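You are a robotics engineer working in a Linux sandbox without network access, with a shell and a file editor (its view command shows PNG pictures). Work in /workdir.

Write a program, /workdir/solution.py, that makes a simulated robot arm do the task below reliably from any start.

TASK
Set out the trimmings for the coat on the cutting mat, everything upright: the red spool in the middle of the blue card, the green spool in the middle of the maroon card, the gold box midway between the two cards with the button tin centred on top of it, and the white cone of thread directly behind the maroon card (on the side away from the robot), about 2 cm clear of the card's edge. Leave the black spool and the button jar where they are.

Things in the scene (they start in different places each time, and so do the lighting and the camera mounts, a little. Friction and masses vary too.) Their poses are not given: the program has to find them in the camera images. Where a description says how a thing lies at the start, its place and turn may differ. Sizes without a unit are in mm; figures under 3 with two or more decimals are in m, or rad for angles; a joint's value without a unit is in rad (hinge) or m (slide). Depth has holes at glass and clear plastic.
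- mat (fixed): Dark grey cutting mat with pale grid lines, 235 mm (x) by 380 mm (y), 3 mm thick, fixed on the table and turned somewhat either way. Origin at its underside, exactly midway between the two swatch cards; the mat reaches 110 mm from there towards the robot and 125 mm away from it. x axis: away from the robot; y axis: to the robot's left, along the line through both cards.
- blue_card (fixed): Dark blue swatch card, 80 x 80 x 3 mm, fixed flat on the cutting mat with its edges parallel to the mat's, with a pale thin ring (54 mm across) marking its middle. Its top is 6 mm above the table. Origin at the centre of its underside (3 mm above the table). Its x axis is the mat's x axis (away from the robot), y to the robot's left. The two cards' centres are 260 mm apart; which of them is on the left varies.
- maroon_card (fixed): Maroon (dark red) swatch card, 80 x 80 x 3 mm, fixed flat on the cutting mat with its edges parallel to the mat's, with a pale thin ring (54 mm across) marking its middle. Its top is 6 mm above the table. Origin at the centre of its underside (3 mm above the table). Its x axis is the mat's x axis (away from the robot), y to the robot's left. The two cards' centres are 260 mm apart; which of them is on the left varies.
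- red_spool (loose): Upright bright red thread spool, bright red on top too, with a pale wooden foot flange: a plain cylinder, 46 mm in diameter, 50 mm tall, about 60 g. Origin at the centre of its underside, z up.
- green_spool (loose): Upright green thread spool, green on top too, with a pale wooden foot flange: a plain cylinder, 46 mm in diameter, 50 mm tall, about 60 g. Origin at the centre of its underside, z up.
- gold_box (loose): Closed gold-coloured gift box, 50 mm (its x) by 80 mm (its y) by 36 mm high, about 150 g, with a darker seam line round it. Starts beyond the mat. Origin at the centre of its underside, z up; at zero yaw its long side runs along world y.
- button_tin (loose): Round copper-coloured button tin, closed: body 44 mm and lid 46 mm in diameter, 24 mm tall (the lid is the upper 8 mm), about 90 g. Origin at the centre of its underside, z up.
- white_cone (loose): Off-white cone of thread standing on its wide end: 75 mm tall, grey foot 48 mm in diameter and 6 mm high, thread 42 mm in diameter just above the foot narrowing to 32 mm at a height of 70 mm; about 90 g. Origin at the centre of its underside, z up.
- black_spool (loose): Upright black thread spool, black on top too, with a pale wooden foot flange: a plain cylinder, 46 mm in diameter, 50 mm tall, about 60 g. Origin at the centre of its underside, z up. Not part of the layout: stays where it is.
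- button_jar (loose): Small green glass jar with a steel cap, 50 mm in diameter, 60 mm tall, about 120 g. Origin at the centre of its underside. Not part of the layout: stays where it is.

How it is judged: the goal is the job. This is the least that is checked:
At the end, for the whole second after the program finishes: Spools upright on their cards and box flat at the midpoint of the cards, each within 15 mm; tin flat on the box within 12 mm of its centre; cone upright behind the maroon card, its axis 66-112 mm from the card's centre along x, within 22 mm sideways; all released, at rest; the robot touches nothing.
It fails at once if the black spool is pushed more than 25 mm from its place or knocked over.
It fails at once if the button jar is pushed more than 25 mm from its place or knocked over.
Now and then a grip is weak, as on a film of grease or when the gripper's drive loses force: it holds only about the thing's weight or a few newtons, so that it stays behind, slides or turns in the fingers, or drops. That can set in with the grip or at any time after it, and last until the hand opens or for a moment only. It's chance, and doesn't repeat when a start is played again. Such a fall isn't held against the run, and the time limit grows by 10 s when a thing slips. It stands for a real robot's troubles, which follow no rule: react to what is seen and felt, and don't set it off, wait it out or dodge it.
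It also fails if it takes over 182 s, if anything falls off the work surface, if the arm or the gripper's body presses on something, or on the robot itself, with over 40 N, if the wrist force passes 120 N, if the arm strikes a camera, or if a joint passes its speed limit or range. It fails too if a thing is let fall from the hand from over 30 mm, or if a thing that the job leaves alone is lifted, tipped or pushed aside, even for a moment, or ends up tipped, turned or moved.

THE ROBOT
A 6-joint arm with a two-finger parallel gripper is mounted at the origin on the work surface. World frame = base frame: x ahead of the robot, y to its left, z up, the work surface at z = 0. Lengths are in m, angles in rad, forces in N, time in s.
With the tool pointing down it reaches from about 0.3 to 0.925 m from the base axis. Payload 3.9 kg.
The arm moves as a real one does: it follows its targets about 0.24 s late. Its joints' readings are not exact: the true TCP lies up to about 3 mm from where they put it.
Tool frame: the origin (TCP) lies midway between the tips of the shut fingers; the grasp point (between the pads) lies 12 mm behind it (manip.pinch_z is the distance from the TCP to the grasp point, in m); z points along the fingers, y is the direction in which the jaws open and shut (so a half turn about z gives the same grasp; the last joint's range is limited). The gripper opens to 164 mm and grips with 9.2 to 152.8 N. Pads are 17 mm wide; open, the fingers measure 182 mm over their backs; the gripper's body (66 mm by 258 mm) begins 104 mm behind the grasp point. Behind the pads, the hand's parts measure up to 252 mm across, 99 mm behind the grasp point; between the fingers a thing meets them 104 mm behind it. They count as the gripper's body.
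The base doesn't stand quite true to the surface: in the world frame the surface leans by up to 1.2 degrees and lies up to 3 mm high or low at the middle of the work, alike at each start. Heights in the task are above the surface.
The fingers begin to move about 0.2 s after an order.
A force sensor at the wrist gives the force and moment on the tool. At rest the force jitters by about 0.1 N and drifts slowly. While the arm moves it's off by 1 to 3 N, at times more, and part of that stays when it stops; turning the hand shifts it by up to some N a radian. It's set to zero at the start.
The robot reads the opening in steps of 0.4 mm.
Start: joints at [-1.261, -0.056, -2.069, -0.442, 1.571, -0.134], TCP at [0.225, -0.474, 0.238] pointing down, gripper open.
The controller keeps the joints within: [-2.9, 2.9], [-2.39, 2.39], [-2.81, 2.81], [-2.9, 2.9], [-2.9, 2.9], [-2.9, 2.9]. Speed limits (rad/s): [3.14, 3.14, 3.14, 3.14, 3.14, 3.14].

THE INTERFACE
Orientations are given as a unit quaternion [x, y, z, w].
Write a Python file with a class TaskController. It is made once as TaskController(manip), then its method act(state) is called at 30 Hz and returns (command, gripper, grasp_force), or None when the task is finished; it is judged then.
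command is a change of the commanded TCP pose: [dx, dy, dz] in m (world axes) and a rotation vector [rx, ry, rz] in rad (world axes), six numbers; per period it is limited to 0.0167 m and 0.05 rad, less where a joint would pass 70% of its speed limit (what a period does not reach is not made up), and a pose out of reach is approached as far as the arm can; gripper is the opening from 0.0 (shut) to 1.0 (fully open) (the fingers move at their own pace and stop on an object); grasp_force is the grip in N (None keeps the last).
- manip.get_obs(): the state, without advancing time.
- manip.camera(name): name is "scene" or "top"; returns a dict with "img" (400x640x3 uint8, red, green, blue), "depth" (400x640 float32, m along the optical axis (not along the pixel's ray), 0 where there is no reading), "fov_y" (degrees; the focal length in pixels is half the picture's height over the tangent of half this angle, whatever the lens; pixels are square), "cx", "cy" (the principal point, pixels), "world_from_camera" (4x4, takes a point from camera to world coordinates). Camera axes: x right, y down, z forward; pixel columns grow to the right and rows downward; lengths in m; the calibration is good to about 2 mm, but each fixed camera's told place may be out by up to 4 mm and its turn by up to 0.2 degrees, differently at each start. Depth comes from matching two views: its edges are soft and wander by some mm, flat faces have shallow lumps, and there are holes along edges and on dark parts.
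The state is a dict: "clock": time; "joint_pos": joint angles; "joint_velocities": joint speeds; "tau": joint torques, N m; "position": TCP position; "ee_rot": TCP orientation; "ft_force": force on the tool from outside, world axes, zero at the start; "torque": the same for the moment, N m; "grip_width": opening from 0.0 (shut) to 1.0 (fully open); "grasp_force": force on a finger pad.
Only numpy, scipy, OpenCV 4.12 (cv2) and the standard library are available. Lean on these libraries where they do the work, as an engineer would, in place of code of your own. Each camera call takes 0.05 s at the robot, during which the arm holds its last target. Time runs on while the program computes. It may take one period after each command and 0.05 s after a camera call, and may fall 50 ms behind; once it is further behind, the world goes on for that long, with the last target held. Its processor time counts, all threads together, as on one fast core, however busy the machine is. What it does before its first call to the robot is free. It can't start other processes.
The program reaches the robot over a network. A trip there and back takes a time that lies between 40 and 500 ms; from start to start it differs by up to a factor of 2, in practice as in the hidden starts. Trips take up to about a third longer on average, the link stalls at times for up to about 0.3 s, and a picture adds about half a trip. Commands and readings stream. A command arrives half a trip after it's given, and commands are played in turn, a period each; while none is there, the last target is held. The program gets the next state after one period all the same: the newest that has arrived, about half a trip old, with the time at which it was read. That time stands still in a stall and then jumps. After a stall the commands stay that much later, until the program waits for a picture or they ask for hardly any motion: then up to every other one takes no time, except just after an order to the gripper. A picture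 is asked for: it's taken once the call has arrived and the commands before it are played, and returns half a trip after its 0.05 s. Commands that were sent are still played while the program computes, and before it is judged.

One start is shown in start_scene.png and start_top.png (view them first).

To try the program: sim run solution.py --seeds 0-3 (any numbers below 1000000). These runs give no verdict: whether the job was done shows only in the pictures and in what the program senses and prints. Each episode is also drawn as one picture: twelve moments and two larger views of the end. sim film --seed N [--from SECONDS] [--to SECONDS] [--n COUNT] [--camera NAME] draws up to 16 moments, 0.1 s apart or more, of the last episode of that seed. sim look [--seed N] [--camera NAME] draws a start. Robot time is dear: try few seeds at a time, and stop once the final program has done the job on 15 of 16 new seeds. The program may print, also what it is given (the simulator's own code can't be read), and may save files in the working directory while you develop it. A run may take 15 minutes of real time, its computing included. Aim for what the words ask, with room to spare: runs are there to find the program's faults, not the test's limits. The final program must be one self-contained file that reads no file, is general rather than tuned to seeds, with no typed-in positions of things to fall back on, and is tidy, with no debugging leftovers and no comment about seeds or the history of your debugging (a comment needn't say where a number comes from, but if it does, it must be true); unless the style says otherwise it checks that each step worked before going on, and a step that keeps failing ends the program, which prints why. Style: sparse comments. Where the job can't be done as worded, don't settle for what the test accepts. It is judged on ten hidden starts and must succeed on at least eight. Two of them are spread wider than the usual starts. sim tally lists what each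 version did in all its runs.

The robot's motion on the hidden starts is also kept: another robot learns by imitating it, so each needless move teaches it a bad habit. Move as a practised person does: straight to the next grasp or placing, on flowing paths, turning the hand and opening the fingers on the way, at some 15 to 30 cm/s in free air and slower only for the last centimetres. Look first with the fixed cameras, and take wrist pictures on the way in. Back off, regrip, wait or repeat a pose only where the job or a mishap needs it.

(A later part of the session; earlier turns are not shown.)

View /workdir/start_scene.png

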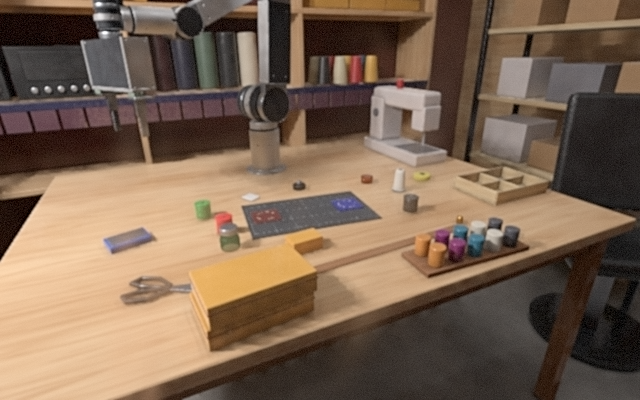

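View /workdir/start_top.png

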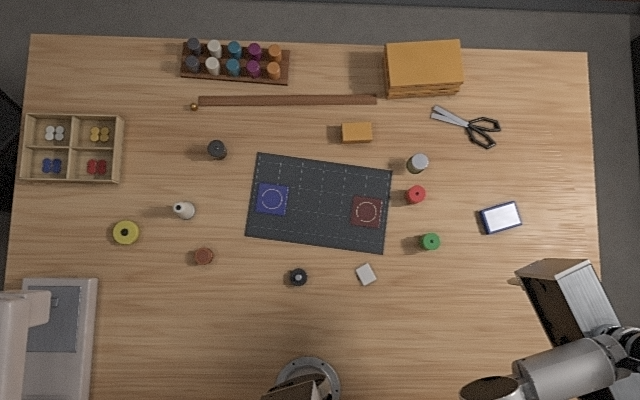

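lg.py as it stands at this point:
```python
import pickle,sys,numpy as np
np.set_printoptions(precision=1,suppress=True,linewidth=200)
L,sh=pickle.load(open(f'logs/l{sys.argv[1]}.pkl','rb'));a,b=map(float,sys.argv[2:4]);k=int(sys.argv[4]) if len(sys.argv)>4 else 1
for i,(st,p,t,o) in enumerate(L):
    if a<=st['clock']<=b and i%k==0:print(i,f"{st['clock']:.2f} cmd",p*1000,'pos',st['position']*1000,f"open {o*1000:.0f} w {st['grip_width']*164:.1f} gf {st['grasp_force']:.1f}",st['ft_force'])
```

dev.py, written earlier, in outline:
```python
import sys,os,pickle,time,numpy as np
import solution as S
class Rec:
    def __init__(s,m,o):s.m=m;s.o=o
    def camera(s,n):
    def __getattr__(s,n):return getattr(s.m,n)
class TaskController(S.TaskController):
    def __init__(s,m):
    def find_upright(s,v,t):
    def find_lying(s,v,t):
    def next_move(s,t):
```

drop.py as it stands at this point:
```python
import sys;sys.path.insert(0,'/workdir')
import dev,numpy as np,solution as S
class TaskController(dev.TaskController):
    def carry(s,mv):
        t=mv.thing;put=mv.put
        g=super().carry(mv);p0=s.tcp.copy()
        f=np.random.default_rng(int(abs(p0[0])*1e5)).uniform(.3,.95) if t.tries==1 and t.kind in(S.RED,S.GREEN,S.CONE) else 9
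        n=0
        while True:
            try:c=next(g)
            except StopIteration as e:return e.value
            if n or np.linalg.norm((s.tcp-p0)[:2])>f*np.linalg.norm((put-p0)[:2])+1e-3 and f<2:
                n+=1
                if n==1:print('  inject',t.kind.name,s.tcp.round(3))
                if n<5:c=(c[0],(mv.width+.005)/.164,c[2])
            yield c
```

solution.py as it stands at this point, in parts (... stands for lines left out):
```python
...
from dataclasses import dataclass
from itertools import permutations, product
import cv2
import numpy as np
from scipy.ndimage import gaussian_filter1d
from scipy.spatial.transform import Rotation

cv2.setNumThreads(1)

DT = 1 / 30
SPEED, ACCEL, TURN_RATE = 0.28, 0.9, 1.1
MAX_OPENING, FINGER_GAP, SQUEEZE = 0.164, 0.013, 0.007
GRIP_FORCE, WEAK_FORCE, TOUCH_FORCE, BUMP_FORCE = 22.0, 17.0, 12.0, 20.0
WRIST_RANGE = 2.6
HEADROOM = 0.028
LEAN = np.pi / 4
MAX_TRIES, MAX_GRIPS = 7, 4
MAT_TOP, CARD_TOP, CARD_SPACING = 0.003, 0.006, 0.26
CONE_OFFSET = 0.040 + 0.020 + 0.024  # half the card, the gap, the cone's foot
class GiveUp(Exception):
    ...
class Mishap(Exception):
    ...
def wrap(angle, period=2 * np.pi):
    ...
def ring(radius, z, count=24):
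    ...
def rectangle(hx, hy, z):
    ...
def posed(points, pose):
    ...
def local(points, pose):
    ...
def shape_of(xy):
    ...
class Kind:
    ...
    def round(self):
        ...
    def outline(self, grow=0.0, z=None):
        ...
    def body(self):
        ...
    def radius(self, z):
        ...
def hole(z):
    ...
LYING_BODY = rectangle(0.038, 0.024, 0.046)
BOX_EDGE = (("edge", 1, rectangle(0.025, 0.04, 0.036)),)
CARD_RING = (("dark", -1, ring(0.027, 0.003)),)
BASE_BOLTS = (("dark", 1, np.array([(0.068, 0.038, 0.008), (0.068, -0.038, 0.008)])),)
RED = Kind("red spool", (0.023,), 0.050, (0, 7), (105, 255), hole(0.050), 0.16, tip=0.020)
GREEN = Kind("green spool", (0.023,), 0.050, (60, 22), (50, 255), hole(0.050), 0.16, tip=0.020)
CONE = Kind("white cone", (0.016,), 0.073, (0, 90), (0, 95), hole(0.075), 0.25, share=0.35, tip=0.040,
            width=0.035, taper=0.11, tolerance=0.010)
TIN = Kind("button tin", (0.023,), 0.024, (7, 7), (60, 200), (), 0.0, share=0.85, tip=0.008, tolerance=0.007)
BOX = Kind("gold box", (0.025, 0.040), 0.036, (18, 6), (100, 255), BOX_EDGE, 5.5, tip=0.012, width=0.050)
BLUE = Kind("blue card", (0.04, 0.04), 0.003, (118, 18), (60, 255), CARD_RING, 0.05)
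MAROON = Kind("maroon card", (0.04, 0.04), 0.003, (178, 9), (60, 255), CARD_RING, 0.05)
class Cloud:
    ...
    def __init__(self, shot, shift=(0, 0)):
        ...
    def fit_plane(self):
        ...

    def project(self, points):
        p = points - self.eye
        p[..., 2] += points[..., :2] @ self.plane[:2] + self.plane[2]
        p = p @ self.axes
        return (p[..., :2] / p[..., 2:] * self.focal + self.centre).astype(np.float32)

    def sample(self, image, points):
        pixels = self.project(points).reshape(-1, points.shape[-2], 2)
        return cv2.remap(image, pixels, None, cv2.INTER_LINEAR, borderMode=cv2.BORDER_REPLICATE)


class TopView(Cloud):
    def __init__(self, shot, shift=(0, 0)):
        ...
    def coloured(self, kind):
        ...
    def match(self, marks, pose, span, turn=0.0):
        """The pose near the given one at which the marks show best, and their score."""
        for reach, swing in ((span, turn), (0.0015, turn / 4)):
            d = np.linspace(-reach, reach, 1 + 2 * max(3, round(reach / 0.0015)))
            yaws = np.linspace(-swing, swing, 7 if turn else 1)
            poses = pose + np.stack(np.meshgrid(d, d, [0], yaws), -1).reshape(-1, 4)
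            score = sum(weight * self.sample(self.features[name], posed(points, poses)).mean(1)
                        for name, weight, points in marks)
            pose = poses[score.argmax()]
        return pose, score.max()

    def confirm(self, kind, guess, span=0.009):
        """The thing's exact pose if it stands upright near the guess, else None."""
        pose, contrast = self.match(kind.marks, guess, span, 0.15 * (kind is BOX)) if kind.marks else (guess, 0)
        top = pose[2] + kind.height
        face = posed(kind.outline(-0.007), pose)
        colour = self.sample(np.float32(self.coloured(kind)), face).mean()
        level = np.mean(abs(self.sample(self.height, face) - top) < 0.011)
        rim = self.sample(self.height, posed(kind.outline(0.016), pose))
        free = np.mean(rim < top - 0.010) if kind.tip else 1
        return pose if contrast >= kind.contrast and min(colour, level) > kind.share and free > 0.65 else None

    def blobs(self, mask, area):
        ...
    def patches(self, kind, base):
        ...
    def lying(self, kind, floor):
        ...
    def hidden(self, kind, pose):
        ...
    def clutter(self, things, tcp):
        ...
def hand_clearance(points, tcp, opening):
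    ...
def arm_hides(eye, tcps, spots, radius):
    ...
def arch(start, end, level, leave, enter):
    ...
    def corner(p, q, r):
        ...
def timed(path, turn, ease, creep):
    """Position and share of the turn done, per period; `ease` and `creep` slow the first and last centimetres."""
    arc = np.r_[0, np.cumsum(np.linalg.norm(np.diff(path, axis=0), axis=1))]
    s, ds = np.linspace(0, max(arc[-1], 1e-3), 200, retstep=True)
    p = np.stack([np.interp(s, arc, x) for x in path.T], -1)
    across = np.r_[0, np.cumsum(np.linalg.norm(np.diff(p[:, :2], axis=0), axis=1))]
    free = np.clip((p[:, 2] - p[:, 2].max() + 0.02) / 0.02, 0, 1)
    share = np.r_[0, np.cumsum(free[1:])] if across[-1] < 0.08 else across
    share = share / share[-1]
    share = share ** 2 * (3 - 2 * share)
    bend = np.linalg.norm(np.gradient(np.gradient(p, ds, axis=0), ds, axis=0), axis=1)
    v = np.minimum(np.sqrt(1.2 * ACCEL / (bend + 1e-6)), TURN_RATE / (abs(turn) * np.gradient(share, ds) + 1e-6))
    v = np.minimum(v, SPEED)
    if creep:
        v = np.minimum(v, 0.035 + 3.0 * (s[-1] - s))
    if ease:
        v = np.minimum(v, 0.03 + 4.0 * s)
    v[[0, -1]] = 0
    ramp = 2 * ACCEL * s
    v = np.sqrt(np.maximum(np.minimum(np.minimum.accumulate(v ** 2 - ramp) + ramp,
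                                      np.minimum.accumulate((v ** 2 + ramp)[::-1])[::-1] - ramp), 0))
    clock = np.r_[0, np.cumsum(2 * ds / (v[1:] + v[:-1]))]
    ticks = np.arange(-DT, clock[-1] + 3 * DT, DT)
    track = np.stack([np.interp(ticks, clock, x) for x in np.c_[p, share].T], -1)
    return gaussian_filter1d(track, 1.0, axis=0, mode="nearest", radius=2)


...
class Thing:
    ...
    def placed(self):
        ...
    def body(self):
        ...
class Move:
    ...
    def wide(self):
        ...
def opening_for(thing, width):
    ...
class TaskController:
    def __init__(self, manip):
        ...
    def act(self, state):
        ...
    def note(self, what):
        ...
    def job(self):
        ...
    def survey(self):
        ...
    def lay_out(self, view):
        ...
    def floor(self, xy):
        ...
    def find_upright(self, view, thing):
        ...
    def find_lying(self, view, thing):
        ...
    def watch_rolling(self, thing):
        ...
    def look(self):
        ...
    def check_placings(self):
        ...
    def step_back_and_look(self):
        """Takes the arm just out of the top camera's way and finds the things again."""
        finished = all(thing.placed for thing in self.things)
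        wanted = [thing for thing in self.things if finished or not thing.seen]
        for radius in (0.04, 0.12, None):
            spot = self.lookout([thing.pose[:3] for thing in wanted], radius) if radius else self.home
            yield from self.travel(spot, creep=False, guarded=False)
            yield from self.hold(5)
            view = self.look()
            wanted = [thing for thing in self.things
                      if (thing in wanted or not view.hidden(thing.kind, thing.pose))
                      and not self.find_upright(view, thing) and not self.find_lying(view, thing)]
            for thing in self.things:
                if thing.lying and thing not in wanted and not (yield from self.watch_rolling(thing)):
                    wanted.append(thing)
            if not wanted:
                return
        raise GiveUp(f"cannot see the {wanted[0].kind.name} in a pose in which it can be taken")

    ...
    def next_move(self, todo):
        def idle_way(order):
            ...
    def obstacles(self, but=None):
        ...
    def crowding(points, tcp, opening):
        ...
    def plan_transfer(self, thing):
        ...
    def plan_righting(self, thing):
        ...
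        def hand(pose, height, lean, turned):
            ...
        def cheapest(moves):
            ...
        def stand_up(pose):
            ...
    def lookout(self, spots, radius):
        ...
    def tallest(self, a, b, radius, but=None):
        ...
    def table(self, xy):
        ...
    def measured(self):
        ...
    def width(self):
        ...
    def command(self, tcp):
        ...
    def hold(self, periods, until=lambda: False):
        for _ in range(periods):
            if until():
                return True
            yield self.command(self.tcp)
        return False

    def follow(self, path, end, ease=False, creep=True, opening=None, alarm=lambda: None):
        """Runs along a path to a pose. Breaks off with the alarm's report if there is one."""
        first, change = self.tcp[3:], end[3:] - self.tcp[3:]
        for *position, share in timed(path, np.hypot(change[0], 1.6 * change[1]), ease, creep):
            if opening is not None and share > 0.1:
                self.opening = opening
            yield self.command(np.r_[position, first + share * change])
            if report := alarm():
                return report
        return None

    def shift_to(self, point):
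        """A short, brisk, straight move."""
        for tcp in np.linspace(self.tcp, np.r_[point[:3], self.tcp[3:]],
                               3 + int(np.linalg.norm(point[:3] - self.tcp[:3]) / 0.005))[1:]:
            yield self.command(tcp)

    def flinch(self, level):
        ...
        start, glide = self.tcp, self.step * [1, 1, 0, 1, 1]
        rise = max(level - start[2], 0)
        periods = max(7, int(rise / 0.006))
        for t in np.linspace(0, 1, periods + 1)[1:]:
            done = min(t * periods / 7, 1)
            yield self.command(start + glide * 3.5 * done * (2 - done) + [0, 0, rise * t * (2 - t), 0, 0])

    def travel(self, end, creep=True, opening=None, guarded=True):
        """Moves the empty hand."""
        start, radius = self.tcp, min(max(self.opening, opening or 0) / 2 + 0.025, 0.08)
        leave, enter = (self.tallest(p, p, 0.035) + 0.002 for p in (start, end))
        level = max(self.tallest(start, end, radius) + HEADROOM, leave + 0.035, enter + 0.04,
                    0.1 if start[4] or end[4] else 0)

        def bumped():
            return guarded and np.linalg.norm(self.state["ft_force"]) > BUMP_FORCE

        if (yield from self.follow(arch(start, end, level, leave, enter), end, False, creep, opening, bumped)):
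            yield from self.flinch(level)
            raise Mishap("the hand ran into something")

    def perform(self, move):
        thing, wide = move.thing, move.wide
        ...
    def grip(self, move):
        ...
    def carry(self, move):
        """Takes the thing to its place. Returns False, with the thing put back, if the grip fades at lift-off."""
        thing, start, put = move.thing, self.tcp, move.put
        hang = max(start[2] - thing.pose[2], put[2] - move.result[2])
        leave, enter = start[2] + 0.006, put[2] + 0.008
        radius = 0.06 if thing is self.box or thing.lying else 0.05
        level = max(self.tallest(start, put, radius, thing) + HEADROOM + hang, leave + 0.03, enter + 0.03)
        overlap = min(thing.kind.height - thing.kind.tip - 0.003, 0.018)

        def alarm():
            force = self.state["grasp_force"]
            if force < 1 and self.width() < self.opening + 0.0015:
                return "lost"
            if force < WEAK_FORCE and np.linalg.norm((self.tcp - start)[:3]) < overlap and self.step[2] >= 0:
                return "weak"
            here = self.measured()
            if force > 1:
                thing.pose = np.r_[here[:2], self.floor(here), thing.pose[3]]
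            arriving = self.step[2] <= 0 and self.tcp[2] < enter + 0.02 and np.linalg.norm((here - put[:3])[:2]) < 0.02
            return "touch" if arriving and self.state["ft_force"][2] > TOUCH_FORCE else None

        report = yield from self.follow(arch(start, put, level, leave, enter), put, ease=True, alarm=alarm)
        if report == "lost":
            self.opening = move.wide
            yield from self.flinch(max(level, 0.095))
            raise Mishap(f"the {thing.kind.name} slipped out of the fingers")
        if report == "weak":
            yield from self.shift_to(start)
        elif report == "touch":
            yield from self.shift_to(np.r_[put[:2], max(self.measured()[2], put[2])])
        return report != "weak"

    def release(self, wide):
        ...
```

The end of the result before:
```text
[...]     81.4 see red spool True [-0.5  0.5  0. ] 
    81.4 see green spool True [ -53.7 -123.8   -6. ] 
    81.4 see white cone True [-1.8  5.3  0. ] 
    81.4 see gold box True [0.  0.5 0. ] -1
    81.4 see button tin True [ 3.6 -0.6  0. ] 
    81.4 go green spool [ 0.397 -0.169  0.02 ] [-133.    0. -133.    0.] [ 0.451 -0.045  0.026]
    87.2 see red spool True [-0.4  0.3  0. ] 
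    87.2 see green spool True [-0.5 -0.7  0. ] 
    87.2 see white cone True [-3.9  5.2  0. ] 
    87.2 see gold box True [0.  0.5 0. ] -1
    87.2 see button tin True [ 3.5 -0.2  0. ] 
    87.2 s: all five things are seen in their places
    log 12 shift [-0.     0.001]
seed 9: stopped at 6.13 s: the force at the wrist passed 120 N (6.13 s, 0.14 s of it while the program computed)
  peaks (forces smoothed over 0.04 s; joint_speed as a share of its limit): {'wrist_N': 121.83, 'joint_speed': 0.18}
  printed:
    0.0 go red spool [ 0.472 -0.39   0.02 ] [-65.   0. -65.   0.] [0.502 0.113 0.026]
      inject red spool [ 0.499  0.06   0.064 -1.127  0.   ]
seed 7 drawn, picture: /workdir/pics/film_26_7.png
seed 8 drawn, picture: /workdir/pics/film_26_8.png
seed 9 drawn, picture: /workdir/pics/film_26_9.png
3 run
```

```bash
cd /workdir; python3 lg.py 11 21.9 23.7 2; cat > t8.py <<'E'
import pickle,numpy as np,cv2,solution as S
L,sh=pickle.load(open('logs/l12.pkl','rb'));t=[]
for tt,n,c in sh:
    if n!='top':continue
    v=S.TopView(c,(0,.001))
    for g in v.patches(S.CONE,.003):
        p=v.confirm(S.CONE,g)
        if p is None:continue
        uv=v.project(np.array([[*p[:2],.078],[*g[:2],.078]]));u,w=uv[0].astype(int);print(tt,p[:2].round(4),((p-g)[:2]*1000).round(1))
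        z=cv2.resize(c['img'][w-16:w+16,u-16:u+16,::-1],None,fx=8,fy=8,interpolation=cv2.INTER_CUBIC)
        for q,col in zip(uv,((0,255,255),(0,0,255))):cv2.circle(z,tuple(((q-[u-16,w-16]+.5)*8).astype(int).tolist()),2,col,-1)
        t.append(z)
cv2.imwrite('pics/t.png',np.vstack([np.hstack(t[:5]),np.hstack(t[5:10])]))
E
python3 t8.py
```

View /workdir/pics/t.png

View /workdir/pics/film_26_8.png

```text
616 21.93 cmd [543.7 240.4  82.9] pos [535.1 289.2  53.9] open 28 w 34.2 gf 21.9 [ 0.1  0.9 -1.8]
618 22.00 cmd [546.5 222.6  83. ] pos [535.9 286.6  60.4] open 28 w 34.2 gf 21.9 [-0.6  1.8 -0.6]
620 22.02 cmd [548.9 207.1  81.9] pos [536.2 285.1  62.6] open 28 w 34.2 gf 21.9 [-0.7  1.3 -0.7]
622 22.02 cmd [550.9 194.5  79.4] pos [536.2 285.1  62.6] open 28 w 34.2 gf 21.9 [-0.7  1.3 -0.7]
624 22.19 cmd [552.4 184.8  75.6] pos [541.5 264.4  77. ] open 28 w 34.2 gf 21.9 [0.4 1.2 0.6]
626 22.27 cmd [553.5 177.9  70.6] pos [543.4 251.3  80.1] open 28 w 34.2 gf 21.9 [ 0.  -3.3 -0.7]
628 22.32 cmd [554.1 173.7  65.1] pos [544.3 243.2  81.4] open 28 w 34.2 gf 21.9 [ 0.1 -0.   0. ]
630 22.40 cmd [554.4 171.5  59.7] pos [545.8 231.6  82.1] open 28 w 34.2 gf 21.9 [0.8 0.6 0.1]
632 22.47 cmd [554.6 170.8  55. ] pos [547.2 220.   81.5] open 28 w 34.2 gf 21.9 [-0.  -0.7 -1. ]
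634 22.53 cmd [554.6 170.7  51.1] pos [549.2 208.5  80.3] open 28 w 37.4 gf 0.0 [-0.1 -0.9  1. ]
636 22.59 cmd [554.6 170.7  47.9] pos [550.9 199.2  78.8] open 28 w 39.4 gf 0.0 [ 0.1 -2.   1.7]
638 22.66 cmd [554.6 170.7  50.9] pos [553.  190.4  76.2] open 28 w 37.4 gf 9.7 [ 0.5  0.2 17.8]
640 22.73 cmd [554.6 170.7  59.3] pos [558.6 183.6  75.6] open 28 w 30.6 gf 15.9 [ 6.   0.2 35.1]
642 22.79 cmd [554.6 170.7  67.8] pos [562.5 179.6  74.6] open 28 w 28.6 gf 21.9 [ 9.7 -0.5 47.9]
644 22.87 cmd [554.6 170.7  76.2] pos [566.9 175.3  72.9] open 28 w 28.2 gf 28.1 [14.3 -3.  61.3]
646 22.91 cmd [554.6 170.7  76.2] pos [569.1 173.5  72. ] open 61 w 28.2 gf 30.5 [17.3 -5.5 66.5]
648 23.00 cmd [554.6 170.7  76.2] pos [568.7 170.1  66.9] open 61 w 28.2 gf 40.6 [  3.  -15.2  69.8]
650 23.06 cmd [554.6 170.7  76.2] pos [567.3 168.6  65.5] open 61 w 28.6 gf 38.2 [  1.4 -15.7  61.4]
652 23.12 cmd [554.6 170.7  76.2] pos [563.8 168.3  64.7] open 61 w 28.6 gf 23.4 [ 4.6 -5.8 21.6]
654 23.20 cmd [554.6 170.7  76.2] pos [556.4 169.3  63.6] open 61 w 28.2 gf 6.0 [-1.1  1.3 -3.2]
656 23.25 cmd [554.6 170.7  76.2] pos [554.4 169.1  65.7] open 61 w 28.2 gf 0.3 [-1.1 -0.4 -0.6]
658 23.32 cmd [554.6 170.7  76.2] pos [554.2 169.2  69.8] open 61 w 28.2 gf 0.0 [-0.1 -0.3 -0.6]
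660 23.40 cmd [554.6 170.7  76.2] pos [554.4 169.5  72.7] open 61 w 35.0 gf 0.0 [-0.4 -0.   0. ]
662 23.47 cmd [554.6 170.7  76.3] pos [554.4 169.8  74.2] open 61 w 44.2 gf 0.0 [-0.6  0.  -0.1]
664 23.53 cmd [554.6 170.7  77.3] pos [554.4 170.   75. ] open 61 w 53.7 gf 0.0 [-0.2  0.2 -0.3]
666 23.59 cmd [554.5 170.7  81.2] pos [554.4 170.2  75.5] open 61 w 58.9 gf 0.0 [ 0.  -0.1 -0.1]
668 23.65 cmd [553.7 171.7  88.9] pos [554.4 170.3  75.7] open 61 w 60.5 gf 0.0 [-0.  -0.4 -0.2]
0.0 [ 0.3757 -0.3626] [ 1.  -0.5]
6.55 [ 0.5116 -0.115 ] [ 3. -6.]
18.4083 [ 0.5324 -0.0305] [ 4.  -4.5]
21.6833 [ 0.5324 -0.0325] [ 3.5 -5.5]
22.65 [ 0.5324 -0.0305] [ 5.  -3.5]
30.6417 [ 0.5323 -0.0303] [ 3.5 -2. ]
31.5417 [ 0.5325 -0.0322] [ 4.5 -4.5]
40.3417 [ 0.5325 -0.0323] [ 4.5 -4.5]
46.975 [ 0.5326 -0.0304] [ 4. -4.]
52.7917 [ 0.5326 -0.0323] [ 5.5 -5. ]
64.275 [ 0.5324 -0.0324] [ 5. -7.]
65.15 [ 0.5325 -0.0323] [ 6.  -4.5]
66.05 [ 0.5326 -0.0324] [ 4. -6.]
71.5667 [ 0.5322 -0.0316] [ 5.5 -5.5]
72.4583 [ 0.5322 -0.0302] [ 5. -4.]
81.375 [ 0.5326 -0.0325] [ 5.5 -6. ]
87.225 [ 0.5321 -0.0325] [ 5.  -4.5]
```

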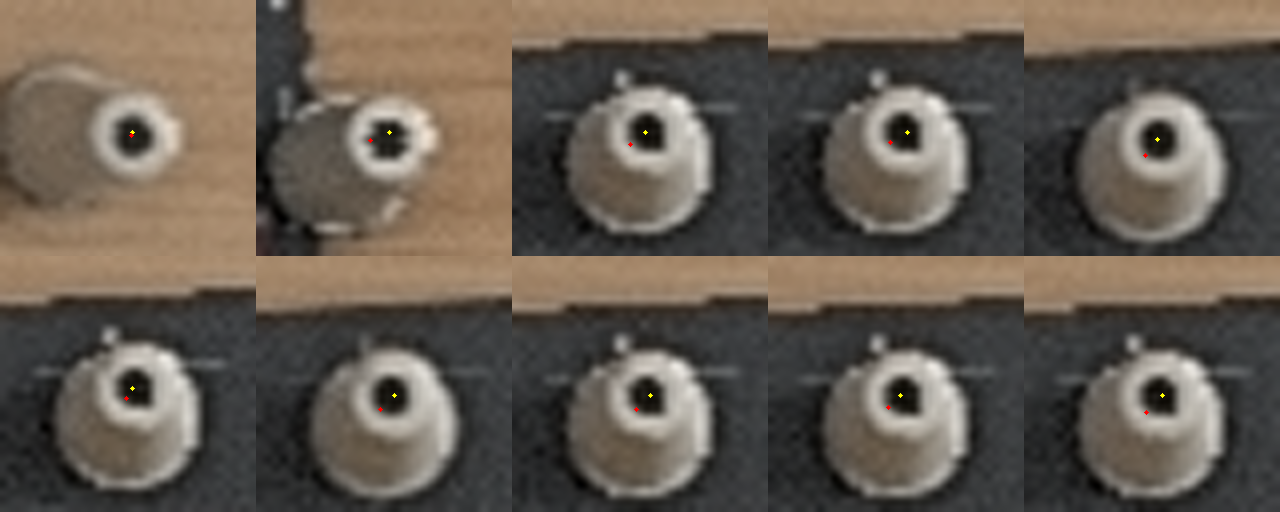

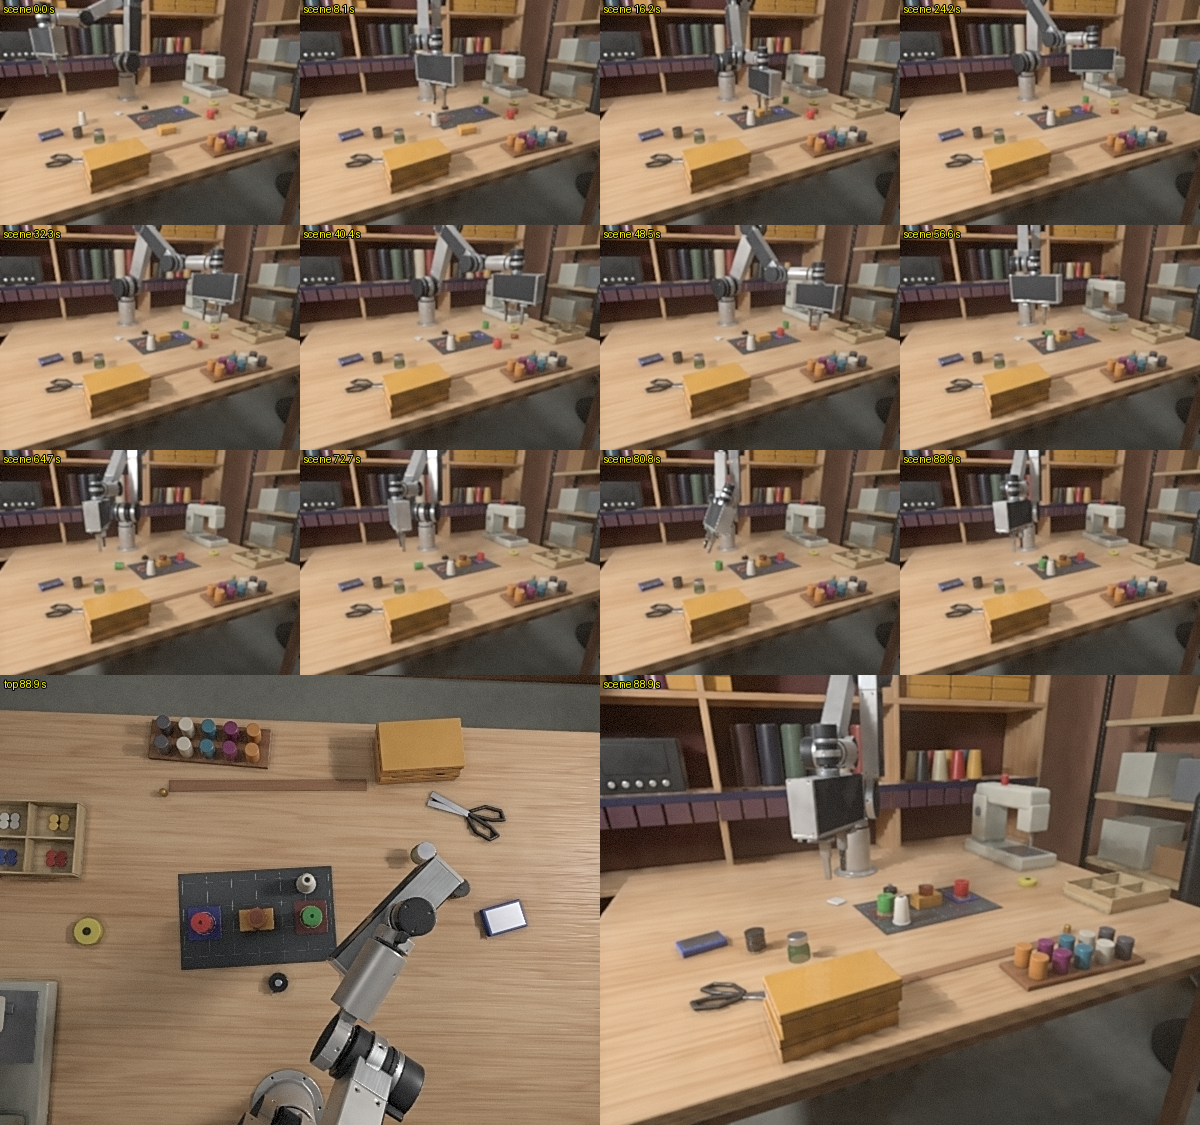

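```bash
cd /workdir; python3 - <<'E'
s=open('solution.py').read()
def rep(a,b,n=1):
    global s
    assert s.count(a)==n,(a,s.count(a))
    s=s.replace(a,b)
rep('''def sample(self, image, points):''','''def sample(self, image, points, blend=cv2.INTER_LINEAR):''')
rep("None, cv2.INTER_LINEAR, border","None, blend, border")
rep("posed(points, poses)).mean(1)","posed(points, poses), cv2.INTER_CUBIC).mean(1)")
rep("def confirm(self, kind, guess, span=0.009):","def confirm(self, kind, guess):")
rep("guess, span, 0.15 *","guess, 0.0105, 0.15 *")
rep('''    """Position and share of the turn done, per period; `ease` and `creep` slow the first and last centimetres."""''',
'''    """Position and share of the turn done, per period.

    `ease` makes the start gentle; `creep` is the length of the slow stretch at the end, if any.
    """''')
rep('''    if creep:
        v = np.minimum(v, 0.035 + 3.0 * (s[-1] - s))''','''    if creep is not None:
        v = np.minimum(v, CREEP_SPEED + 4.0 * np.maximum(s[-1] - s - creep, 0))''')
rep("SPEED, ACCEL, TURN_RATE = 0.28, 0.9, 1.1","SPEED, CREEP_SPEED, ACCEL, TURN_RATE = 0.28, 0.04, 0.9, 1.1")
a=s.index("    def follow");b=s.index("    def shift_to")
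s=s[:a]+'''    def follow(self, path, end, alarm, ease=False, creep=None, opening=None, pace=lambda: 1):
        """Runs along a path to a pose. Breaks off with the alarm's report if there is one."""
        first, change = self.tcp[3:], end[3:] - self.tcp[3:]
        track = timed(path, np.hypot(change[0], 1.6 * change[1]), ease, creep)
        ticks, tick, rate = np.arange(len(track)), 0, 1
        while tick < ticks[-1]:
            rate += 0.4 * (pace() - rate)
            tick += rate
            *position, share = (np.interp(tick, ticks, x) for x in track.T)
            if opening is not None and share > 0.1:
                self.opening = opening
            yield self.command(np.r_[position, first + share * change])
            if report := alarm():
                return report
        return None

'''+s[b:]
rep("def travel(self, end, creep=True, opening=None, guarded=True):\n        \"\"\"Moves the empty hand.\"\"\"","def travel(self, end, opening=None):\n        \"\"\"Moves the empty hand: to a grasp if an opening is given, else to a pose in free air.\"\"\"")
rep("return guarded and np","return opening and np")
rep('''        if (yield from self.follow(arch(start, end, level, leave, enter), end, False, creep, opening, bumped)):''','''        path = arch(start, end, level, leave, enter)
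        if (yield from self.follow(path, end, bumped, creep=0.003 if opening else None, opening=opening)):''')
rep("self.travel(spot, creep=False, guarded=False)","self.travel(spot)")
rep('''        leave, enter = start[2] + 0.006, put[2] + 0.008
''','''        # Below the top of the thing as it will stand, the fingertips could land on it if it has just fallen.
        leave, enter = start[2] + 0.006, move.result[2] + (2 * thing.kind.radius(0) if move.lying else thing.kind.height)
''')
rep("leave + 0.03, enter + 0.03)","leave + 0.03, enter + 0.015)")
rep("thing, start, put = move.thing, self.tcp, move.put","thing, start, put, held = move.thing, self.tcp, move.put, self.width()")
rep("self.width() < self.opening + 0.0015","self.width() < held - 0.002")
rep("self.tcp[2] < enter + 0.02 and np.linalg.norm((here - put[:3])[:2]) < 0.02","self.tcp[2] < enter and np.linalg.norm((here - put[:3])[:2]) < 0.01")
rep('''        report = yield from self.follow(arch(start, put, level, leave, enter), put, ease=True, alarm=alarm)
''','''        def pace():
            return 0.5 if self.state["grasp_force"] < WEAK_FORCE and self.step[2] < 0 else 1

        path = arch(start, put, level, leave, enter)
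        report = yield from self.follow(path, put, alarm, ease=True, creep=enter - put[2], pace=pace)
''')
open('solution.py','w').write(s)
E
cat > drop.py <<'E'
import sys;sys.path.insert(0,'/workdir')
import dev,numpy as np,solution as S
# drop each thing on its first try shortly before the set-down; the state is patched to look like a real loss
class TaskController(dev.TaskController):
    def carry(s,mv):
        t=mv.thing;put=mv.put
        g=super().carry(mv);p0=s.tcp.copy()
        d=np.random.default_rng(int(abs(p0[0])*1e5)).uniform(.015,.07) if t.tries==1 else -1
        n=0
        while True:
            if n and s.state['grasp_force']<1: s.state=dict(s.state,grip_width=s.opening/.164)
            try:c=next(g)
            except StopIteration as e:return e.value
            if n or np.linalg.norm((s.tcp-put)[:2])<d:
                n+=1
                if n==1:print('  inject',t.kind.name,round(d,3))
                if n<5:c=(c[0],(mv.width+.004)/.164,c[2])
            yield c
E
sim run drop.py --seeds 9,12,13 | grep -v " see .* True"
```

```text
seed 9: ran (101.37 s, 0.25 s of it while the program computed)
  peaks (forces smoothed over 0.04 s; joint_speed as a share of its limit): {'wrist_N': 6.74, 'joint_speed': 0.41}
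  printed:
    0.0 go red spool [ 0.472 -0.39   0.02 ] [-65.   0. -65.   0.] [0.502 0.113 0.026]
      inject red spool 0.051
    5.9 s: the red spool slipped out of the fingers
    6.8 go red spool [0.487 0.074 0.026] [-65.   0. -65.   0.] [0.502 0.113 0.026]
    9.7 s: the grip on the red spool is weak; gripping again
    12.6 go white cone [0.641 0.323 0.04 ] [-65.   0. -65.   0.] [ 0.606 -0.139  0.043]
      inject white cone 0.026
    18.1 s: the white cone slipped out of the fingers
    19.1 see white cone False [ 2.3 38.2  0. ] 
       lying white cone True [ 0.654 -0.158  0.   ] 322.0
       lying white cone True [ 0.655 -0.159  0.   ] 323.0
    20.1 go white cone [ 0.655 -0.159  0.011] [-37.   0. -94.   0.] [ 0.575 -0.039  0.015]
    27.2 see white cone False [-31.   99.3   0. ] 
       lying white cone True [ 0.574 -0.04   0.003] 265.0
       lying white cone True [ 0.574 -0.04   0.003] 264.0
    28.1 go white cone [ 0.575 -0.032  0.017] [-96.  45. -96. -51.] [ 0.573 -0.049  0.033]
    38.2 go white cone [ 0.567 -0.039  0.043] [-96.   0. -96.   0.] [ 0.606 -0.139  0.043]
    43.2 go gold box [0.702 0.07  0.012] [-98.   0. -85.   0.] [ 0.512 -0.016  0.015]
      inject gold box 0.044
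    47.5 s: the gold box slipped out of the fingers
    48.6 go gold box [ 0.52  -0.003  0.015] [-93.   0. -85.   0.] [ 0.512 -0.016  0.015]
    52.8 go button tin [0.361 0.358 0.008] [-85.   0. -85.   0.] [ 0.512 -0.016  0.047]
      inject button tin 0.024
    58.9 s: the button tin slipped out of the fingers
    60.0 go button tin [ 0.502 -0.     0.047] [-85.   0. -85.   0.] [ 0.51  -0.017  0.047]
    64.2 go green spool [0.578 0.398 0.02 ] [-40.   0. -40.   0.] [ 0.523 -0.145  0.026]
      inject green spool 0.064
    70.4 s: the green spool slipped out of the fingers
    71.2 see green spool False [ 13.9 116.   -3. ] 
       lying green spool True [ 0.419 -0.107  0.003] 159.0
       lying green spool False [ 0.419 -0.107  0.003] 159.0
    73.7 see green spool False [-103.6   38.3   -3. ] 
       lying green spool True [ 0.341 -0.133  0.   ] 109.0
       lying green spool True [ 0.342 -0.135  0.   ] 108.0
    74.6 go green spool [ 0.342 -0.135  0.014] [-72.   0. -59.   0.] [0.382 0.225 0.014]
    82.1 see green spool False [-140.5  370.5   -6. ] 
       lying green spool True [0.383 0.222 0.   ] 124.0
       lying green spool True [0.384 0.22  0.   ] 123.0
    83.0 go green spool [0.389 0.213 0.017] [-57. -45. -57.  45.] [0.38  0.227 0.018]
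    92.4 go green spool [0.385 0.229 0.02 ] [-42.   0. -42.   0.] [ 0.523 -0.145  0.026]
    99.6 s: all five things are seen in their places
    log 14 shift [-0.0045 -0.0015]
seed 12: ran (98.61 s, 0.24 s of it while the program computed)
  peaks (forces smoothed over 0.04 s; joint_speed as a share of its limit): {'wrist_N': 8.76, 'joint_speed': 0.49}
  printed:
    0.0 go white cone [ 0.492 -0.397  0.04 ] [-65.   0. -65.   0.] [0.548 0.147 0.043]
      inject white cone 0.03
    6.2 s: the white cone slipped out of the fingers
    7.2 see white cone False [ -3.4 -40.8   0. ] 
       lying white cone True [0.569 0.196 0.003] 75.0
       lying white cone True [0.568 0.193 0.003] 75.0
    8.1 go white cone [0.568 0.193 0.014] [-105.    0.  -82.    0.] [0.528 0.073 0.015]
    15.2 see white cone False [-19.7 -73.9   0. ] 
       lying white cone True [0.528 0.075 0.003] 98.0
       lying white cone True [0.528 0.074 0.003] 98.0
    16.2 go white cone [0.529 0.066 0.017] [-82. -45. -82.  51.] [0.527 0.083 0.033]
    26.2 go white cone [0.534 0.072 0.043] [-82.   0. -82.   0.] [0.548 0.147 0.043]
    31.1 go gold box [0.664 0.052 0.012] [-70.   0. -96.   0.] [0.452 0.026 0.015]
      inject gold box 0.053
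    35.4 s: the gold box slipped out of the fingers
    36.3 go gold box [0.466 0.04  0.015] [-94.   0. -96.   0.] [0.452 0.026 0.015]
    40.8 go red spool [ 0.597 -0.217  0.02 ] [-96.   0. -96.   0.] [ 0.439 -0.103  0.026]
      inject red spool 0.037
    45.5 s: the red spool slipped out of the fingers
    46.6 go red spool [ 0.453 -0.116  0.026] [-96.   0. -96.   0.] [ 0.439 -0.103  0.026]
    51.2 go green spool [ 0.354 -0.279  0.02 ] [-51.   0. -51.   0.] [0.464 0.155 0.026]
      inject green spool 0.068
    56.5 s: the green spool slipped out of the fingers
    57.3 see green spool False [-19.4 -82.1  -3. ] 
       lying green spool True [0.326 0.093 0.   ] 271.0
       lying green spool False [0.326 0.093 0.   ] 271.0
    59.8 see green spool False [-138.1  -62.    -6. ] 
       lying green spool True [0.204 0.09  0.   ] 261.0
       lying green spool True [0.204 0.091 0.   ] 258.0
    60.7 go green spool [0.204 0.091 0.014] [-102.    0. -122.    0.] [ 0.364 -0.229  0.014]
    64.0 s: the fingers closed to 39 mm at the green spool
    65.6 see green spool False [-260.1  -64.5   -6. ] 
       lying green spool True [0.203 0.091 0.   ] 276.0
       lying green spool True [0.203 0.09  0.   ] 259.0
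       lying green spool True [0.203 0.089 0.   ] 275.0
    67.5 go green spool [0.203 0.089 0.014] [ -85.    0. -122.    0.] [ 0.363 -0.231  0.014]
    70.5 s: the fingers closed to 39 mm at the green spool
    72.1 see green spool False [-261.6  -66.4   -6. ] 
       lying green spool True [0.204 0.092 0.   ] 261.0
       lying green spool True [0.203 0.09  0.   ] 277.0
    73.1 go green spool [0.203 0.09  0.014] [ -83.    0. -122.    0.] [ 0.363 -0.23   0.014]
    76.0 s: the fingers closed to 39 mm at the green spool
    77.6 see green spool False [-261.6  -65.4   -6. ] 
       lying green spool True [0.204 0.09  0.   ] 264.0
       lying green spool True [0.202 0.089 0.   ] 275.0
    78.6 go green spool [0.202 0.089 0.014] [ -85.    0. -123.    0.] [ 0.362 -0.231  0.014]
    81.6 s: the fingers closed to 39 mm at the green spool
    83.2 see green spool False [-261.7  -66.7   -6. ] 
       lying green spool True [0.204 0.089 0.   ] 258.0
       lying green spool True [0.202 0.092 0.   ] 277.0
       lying green spool True [0.204 0.091 0.   ] 259.0
       lying green spool True [0.204 0.091 0.   ] 259.0
    85.9 go green spool [0.204 0.091 0.014] [-101.    0. -122.    0.] [ 0.364 -0.229  0.014]
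    88.9 s: the fingers closed to 39 mm at the green spool
    90.4 see green spool False [-259.9  -64.7   -6. ] 
       lying green spool True [0.202 0.091 0.   ] 275.0
       lying green spool True [0.205 0.091 0.   ] 262.0
    91.4 go green spool [0.205 0.091 0.014] [ -98.    0. -122.    0.] [ 0.365 -0.229  0.014]
    94.4 s: the fingers closed to 39 mm at the green spool
    96.0 see green spool False [-259.5  -64.9   -6. ] 
       lying green spool True [0.202 0.09  0.   ] 279.0
       lying green spool True [0.202 0.091 0.   ] 276.0
    96.9 go green spool [0.202 0.091 0.014] [ -84.    0. -122.    0.] [ 0.362 -0.229  0.014]
    Stopped: the green spool is not in its place after 7 tries.
    log 13 shift [ 0.0005 -0.0025]
seed 13: stopped at 37.99 s: the force at the wrist passed 120 N (37.99 s, 0.15 s of it while the program computed)
  peaks (forces smoothed over 0.04 s; joint_speed as a share of its limit): {'wrist_N': 120.04, 'joint_speed': 0.48}
  printed:
    0.0 go green spool [ 0.581 -0.334  0.02 ] [-65.   0. -65.   0.] [0.499 0.137 0.026]
      inject green spool 0.04
    6.5 s: the green spool slipped out of the fingers
    7.4 go green spool [0.482 0.115 0.026] [-65.   0. -65.   0.] [0.499 0.137 0.026]
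    12.0 go red spool [0.409 0.329 0.02 ] [-110.    0. -110.    0.] [ 0.481 -0.122  0.026]
      inject red spool 0.05
    17.6 s: the red spool slipped out of the fingers
    18.5 see red spool False [-9.6 68.8 -3. ] 
       lying red spool True [ 0.393 -0.071  0.003] 101.0
       lying red spool True [ 0.393 -0.073  0.003] 100.0
    19.5 go red spool [ 0.395 -0.081  0.02 ] [-80. -45. -80.  45.] [ 0.392 -0.065  0.021]
    23.5 s: the fingers closed to 52 mm at the red spool
    25.5 see red spool False [-87.9  49.5  -3. ] 
       lying red spool True [ 0.391 -0.071  0.003] 105.0
       lying red spool True [ 0.391 -0.07   0.003] 105.0
    26.5 go red spool [ 0.393 -0.078  0.02 ] [-75. -45. -75.  45.] [ 0.389 -0.062  0.021]
    36.0 go red spool [ 0.405 -0.05   0.023] [-75.   0. -75.   0.] [ 0.481 -0.122  0.026]
seed 9 drawn, picture: /workdir/pics/film_29_9.png
seed 12 drawn, picture: /workdir/pics/film_29_12.png
seed 13 drawn, picture: /workdir/pics/film_29_13.png
3 run
```

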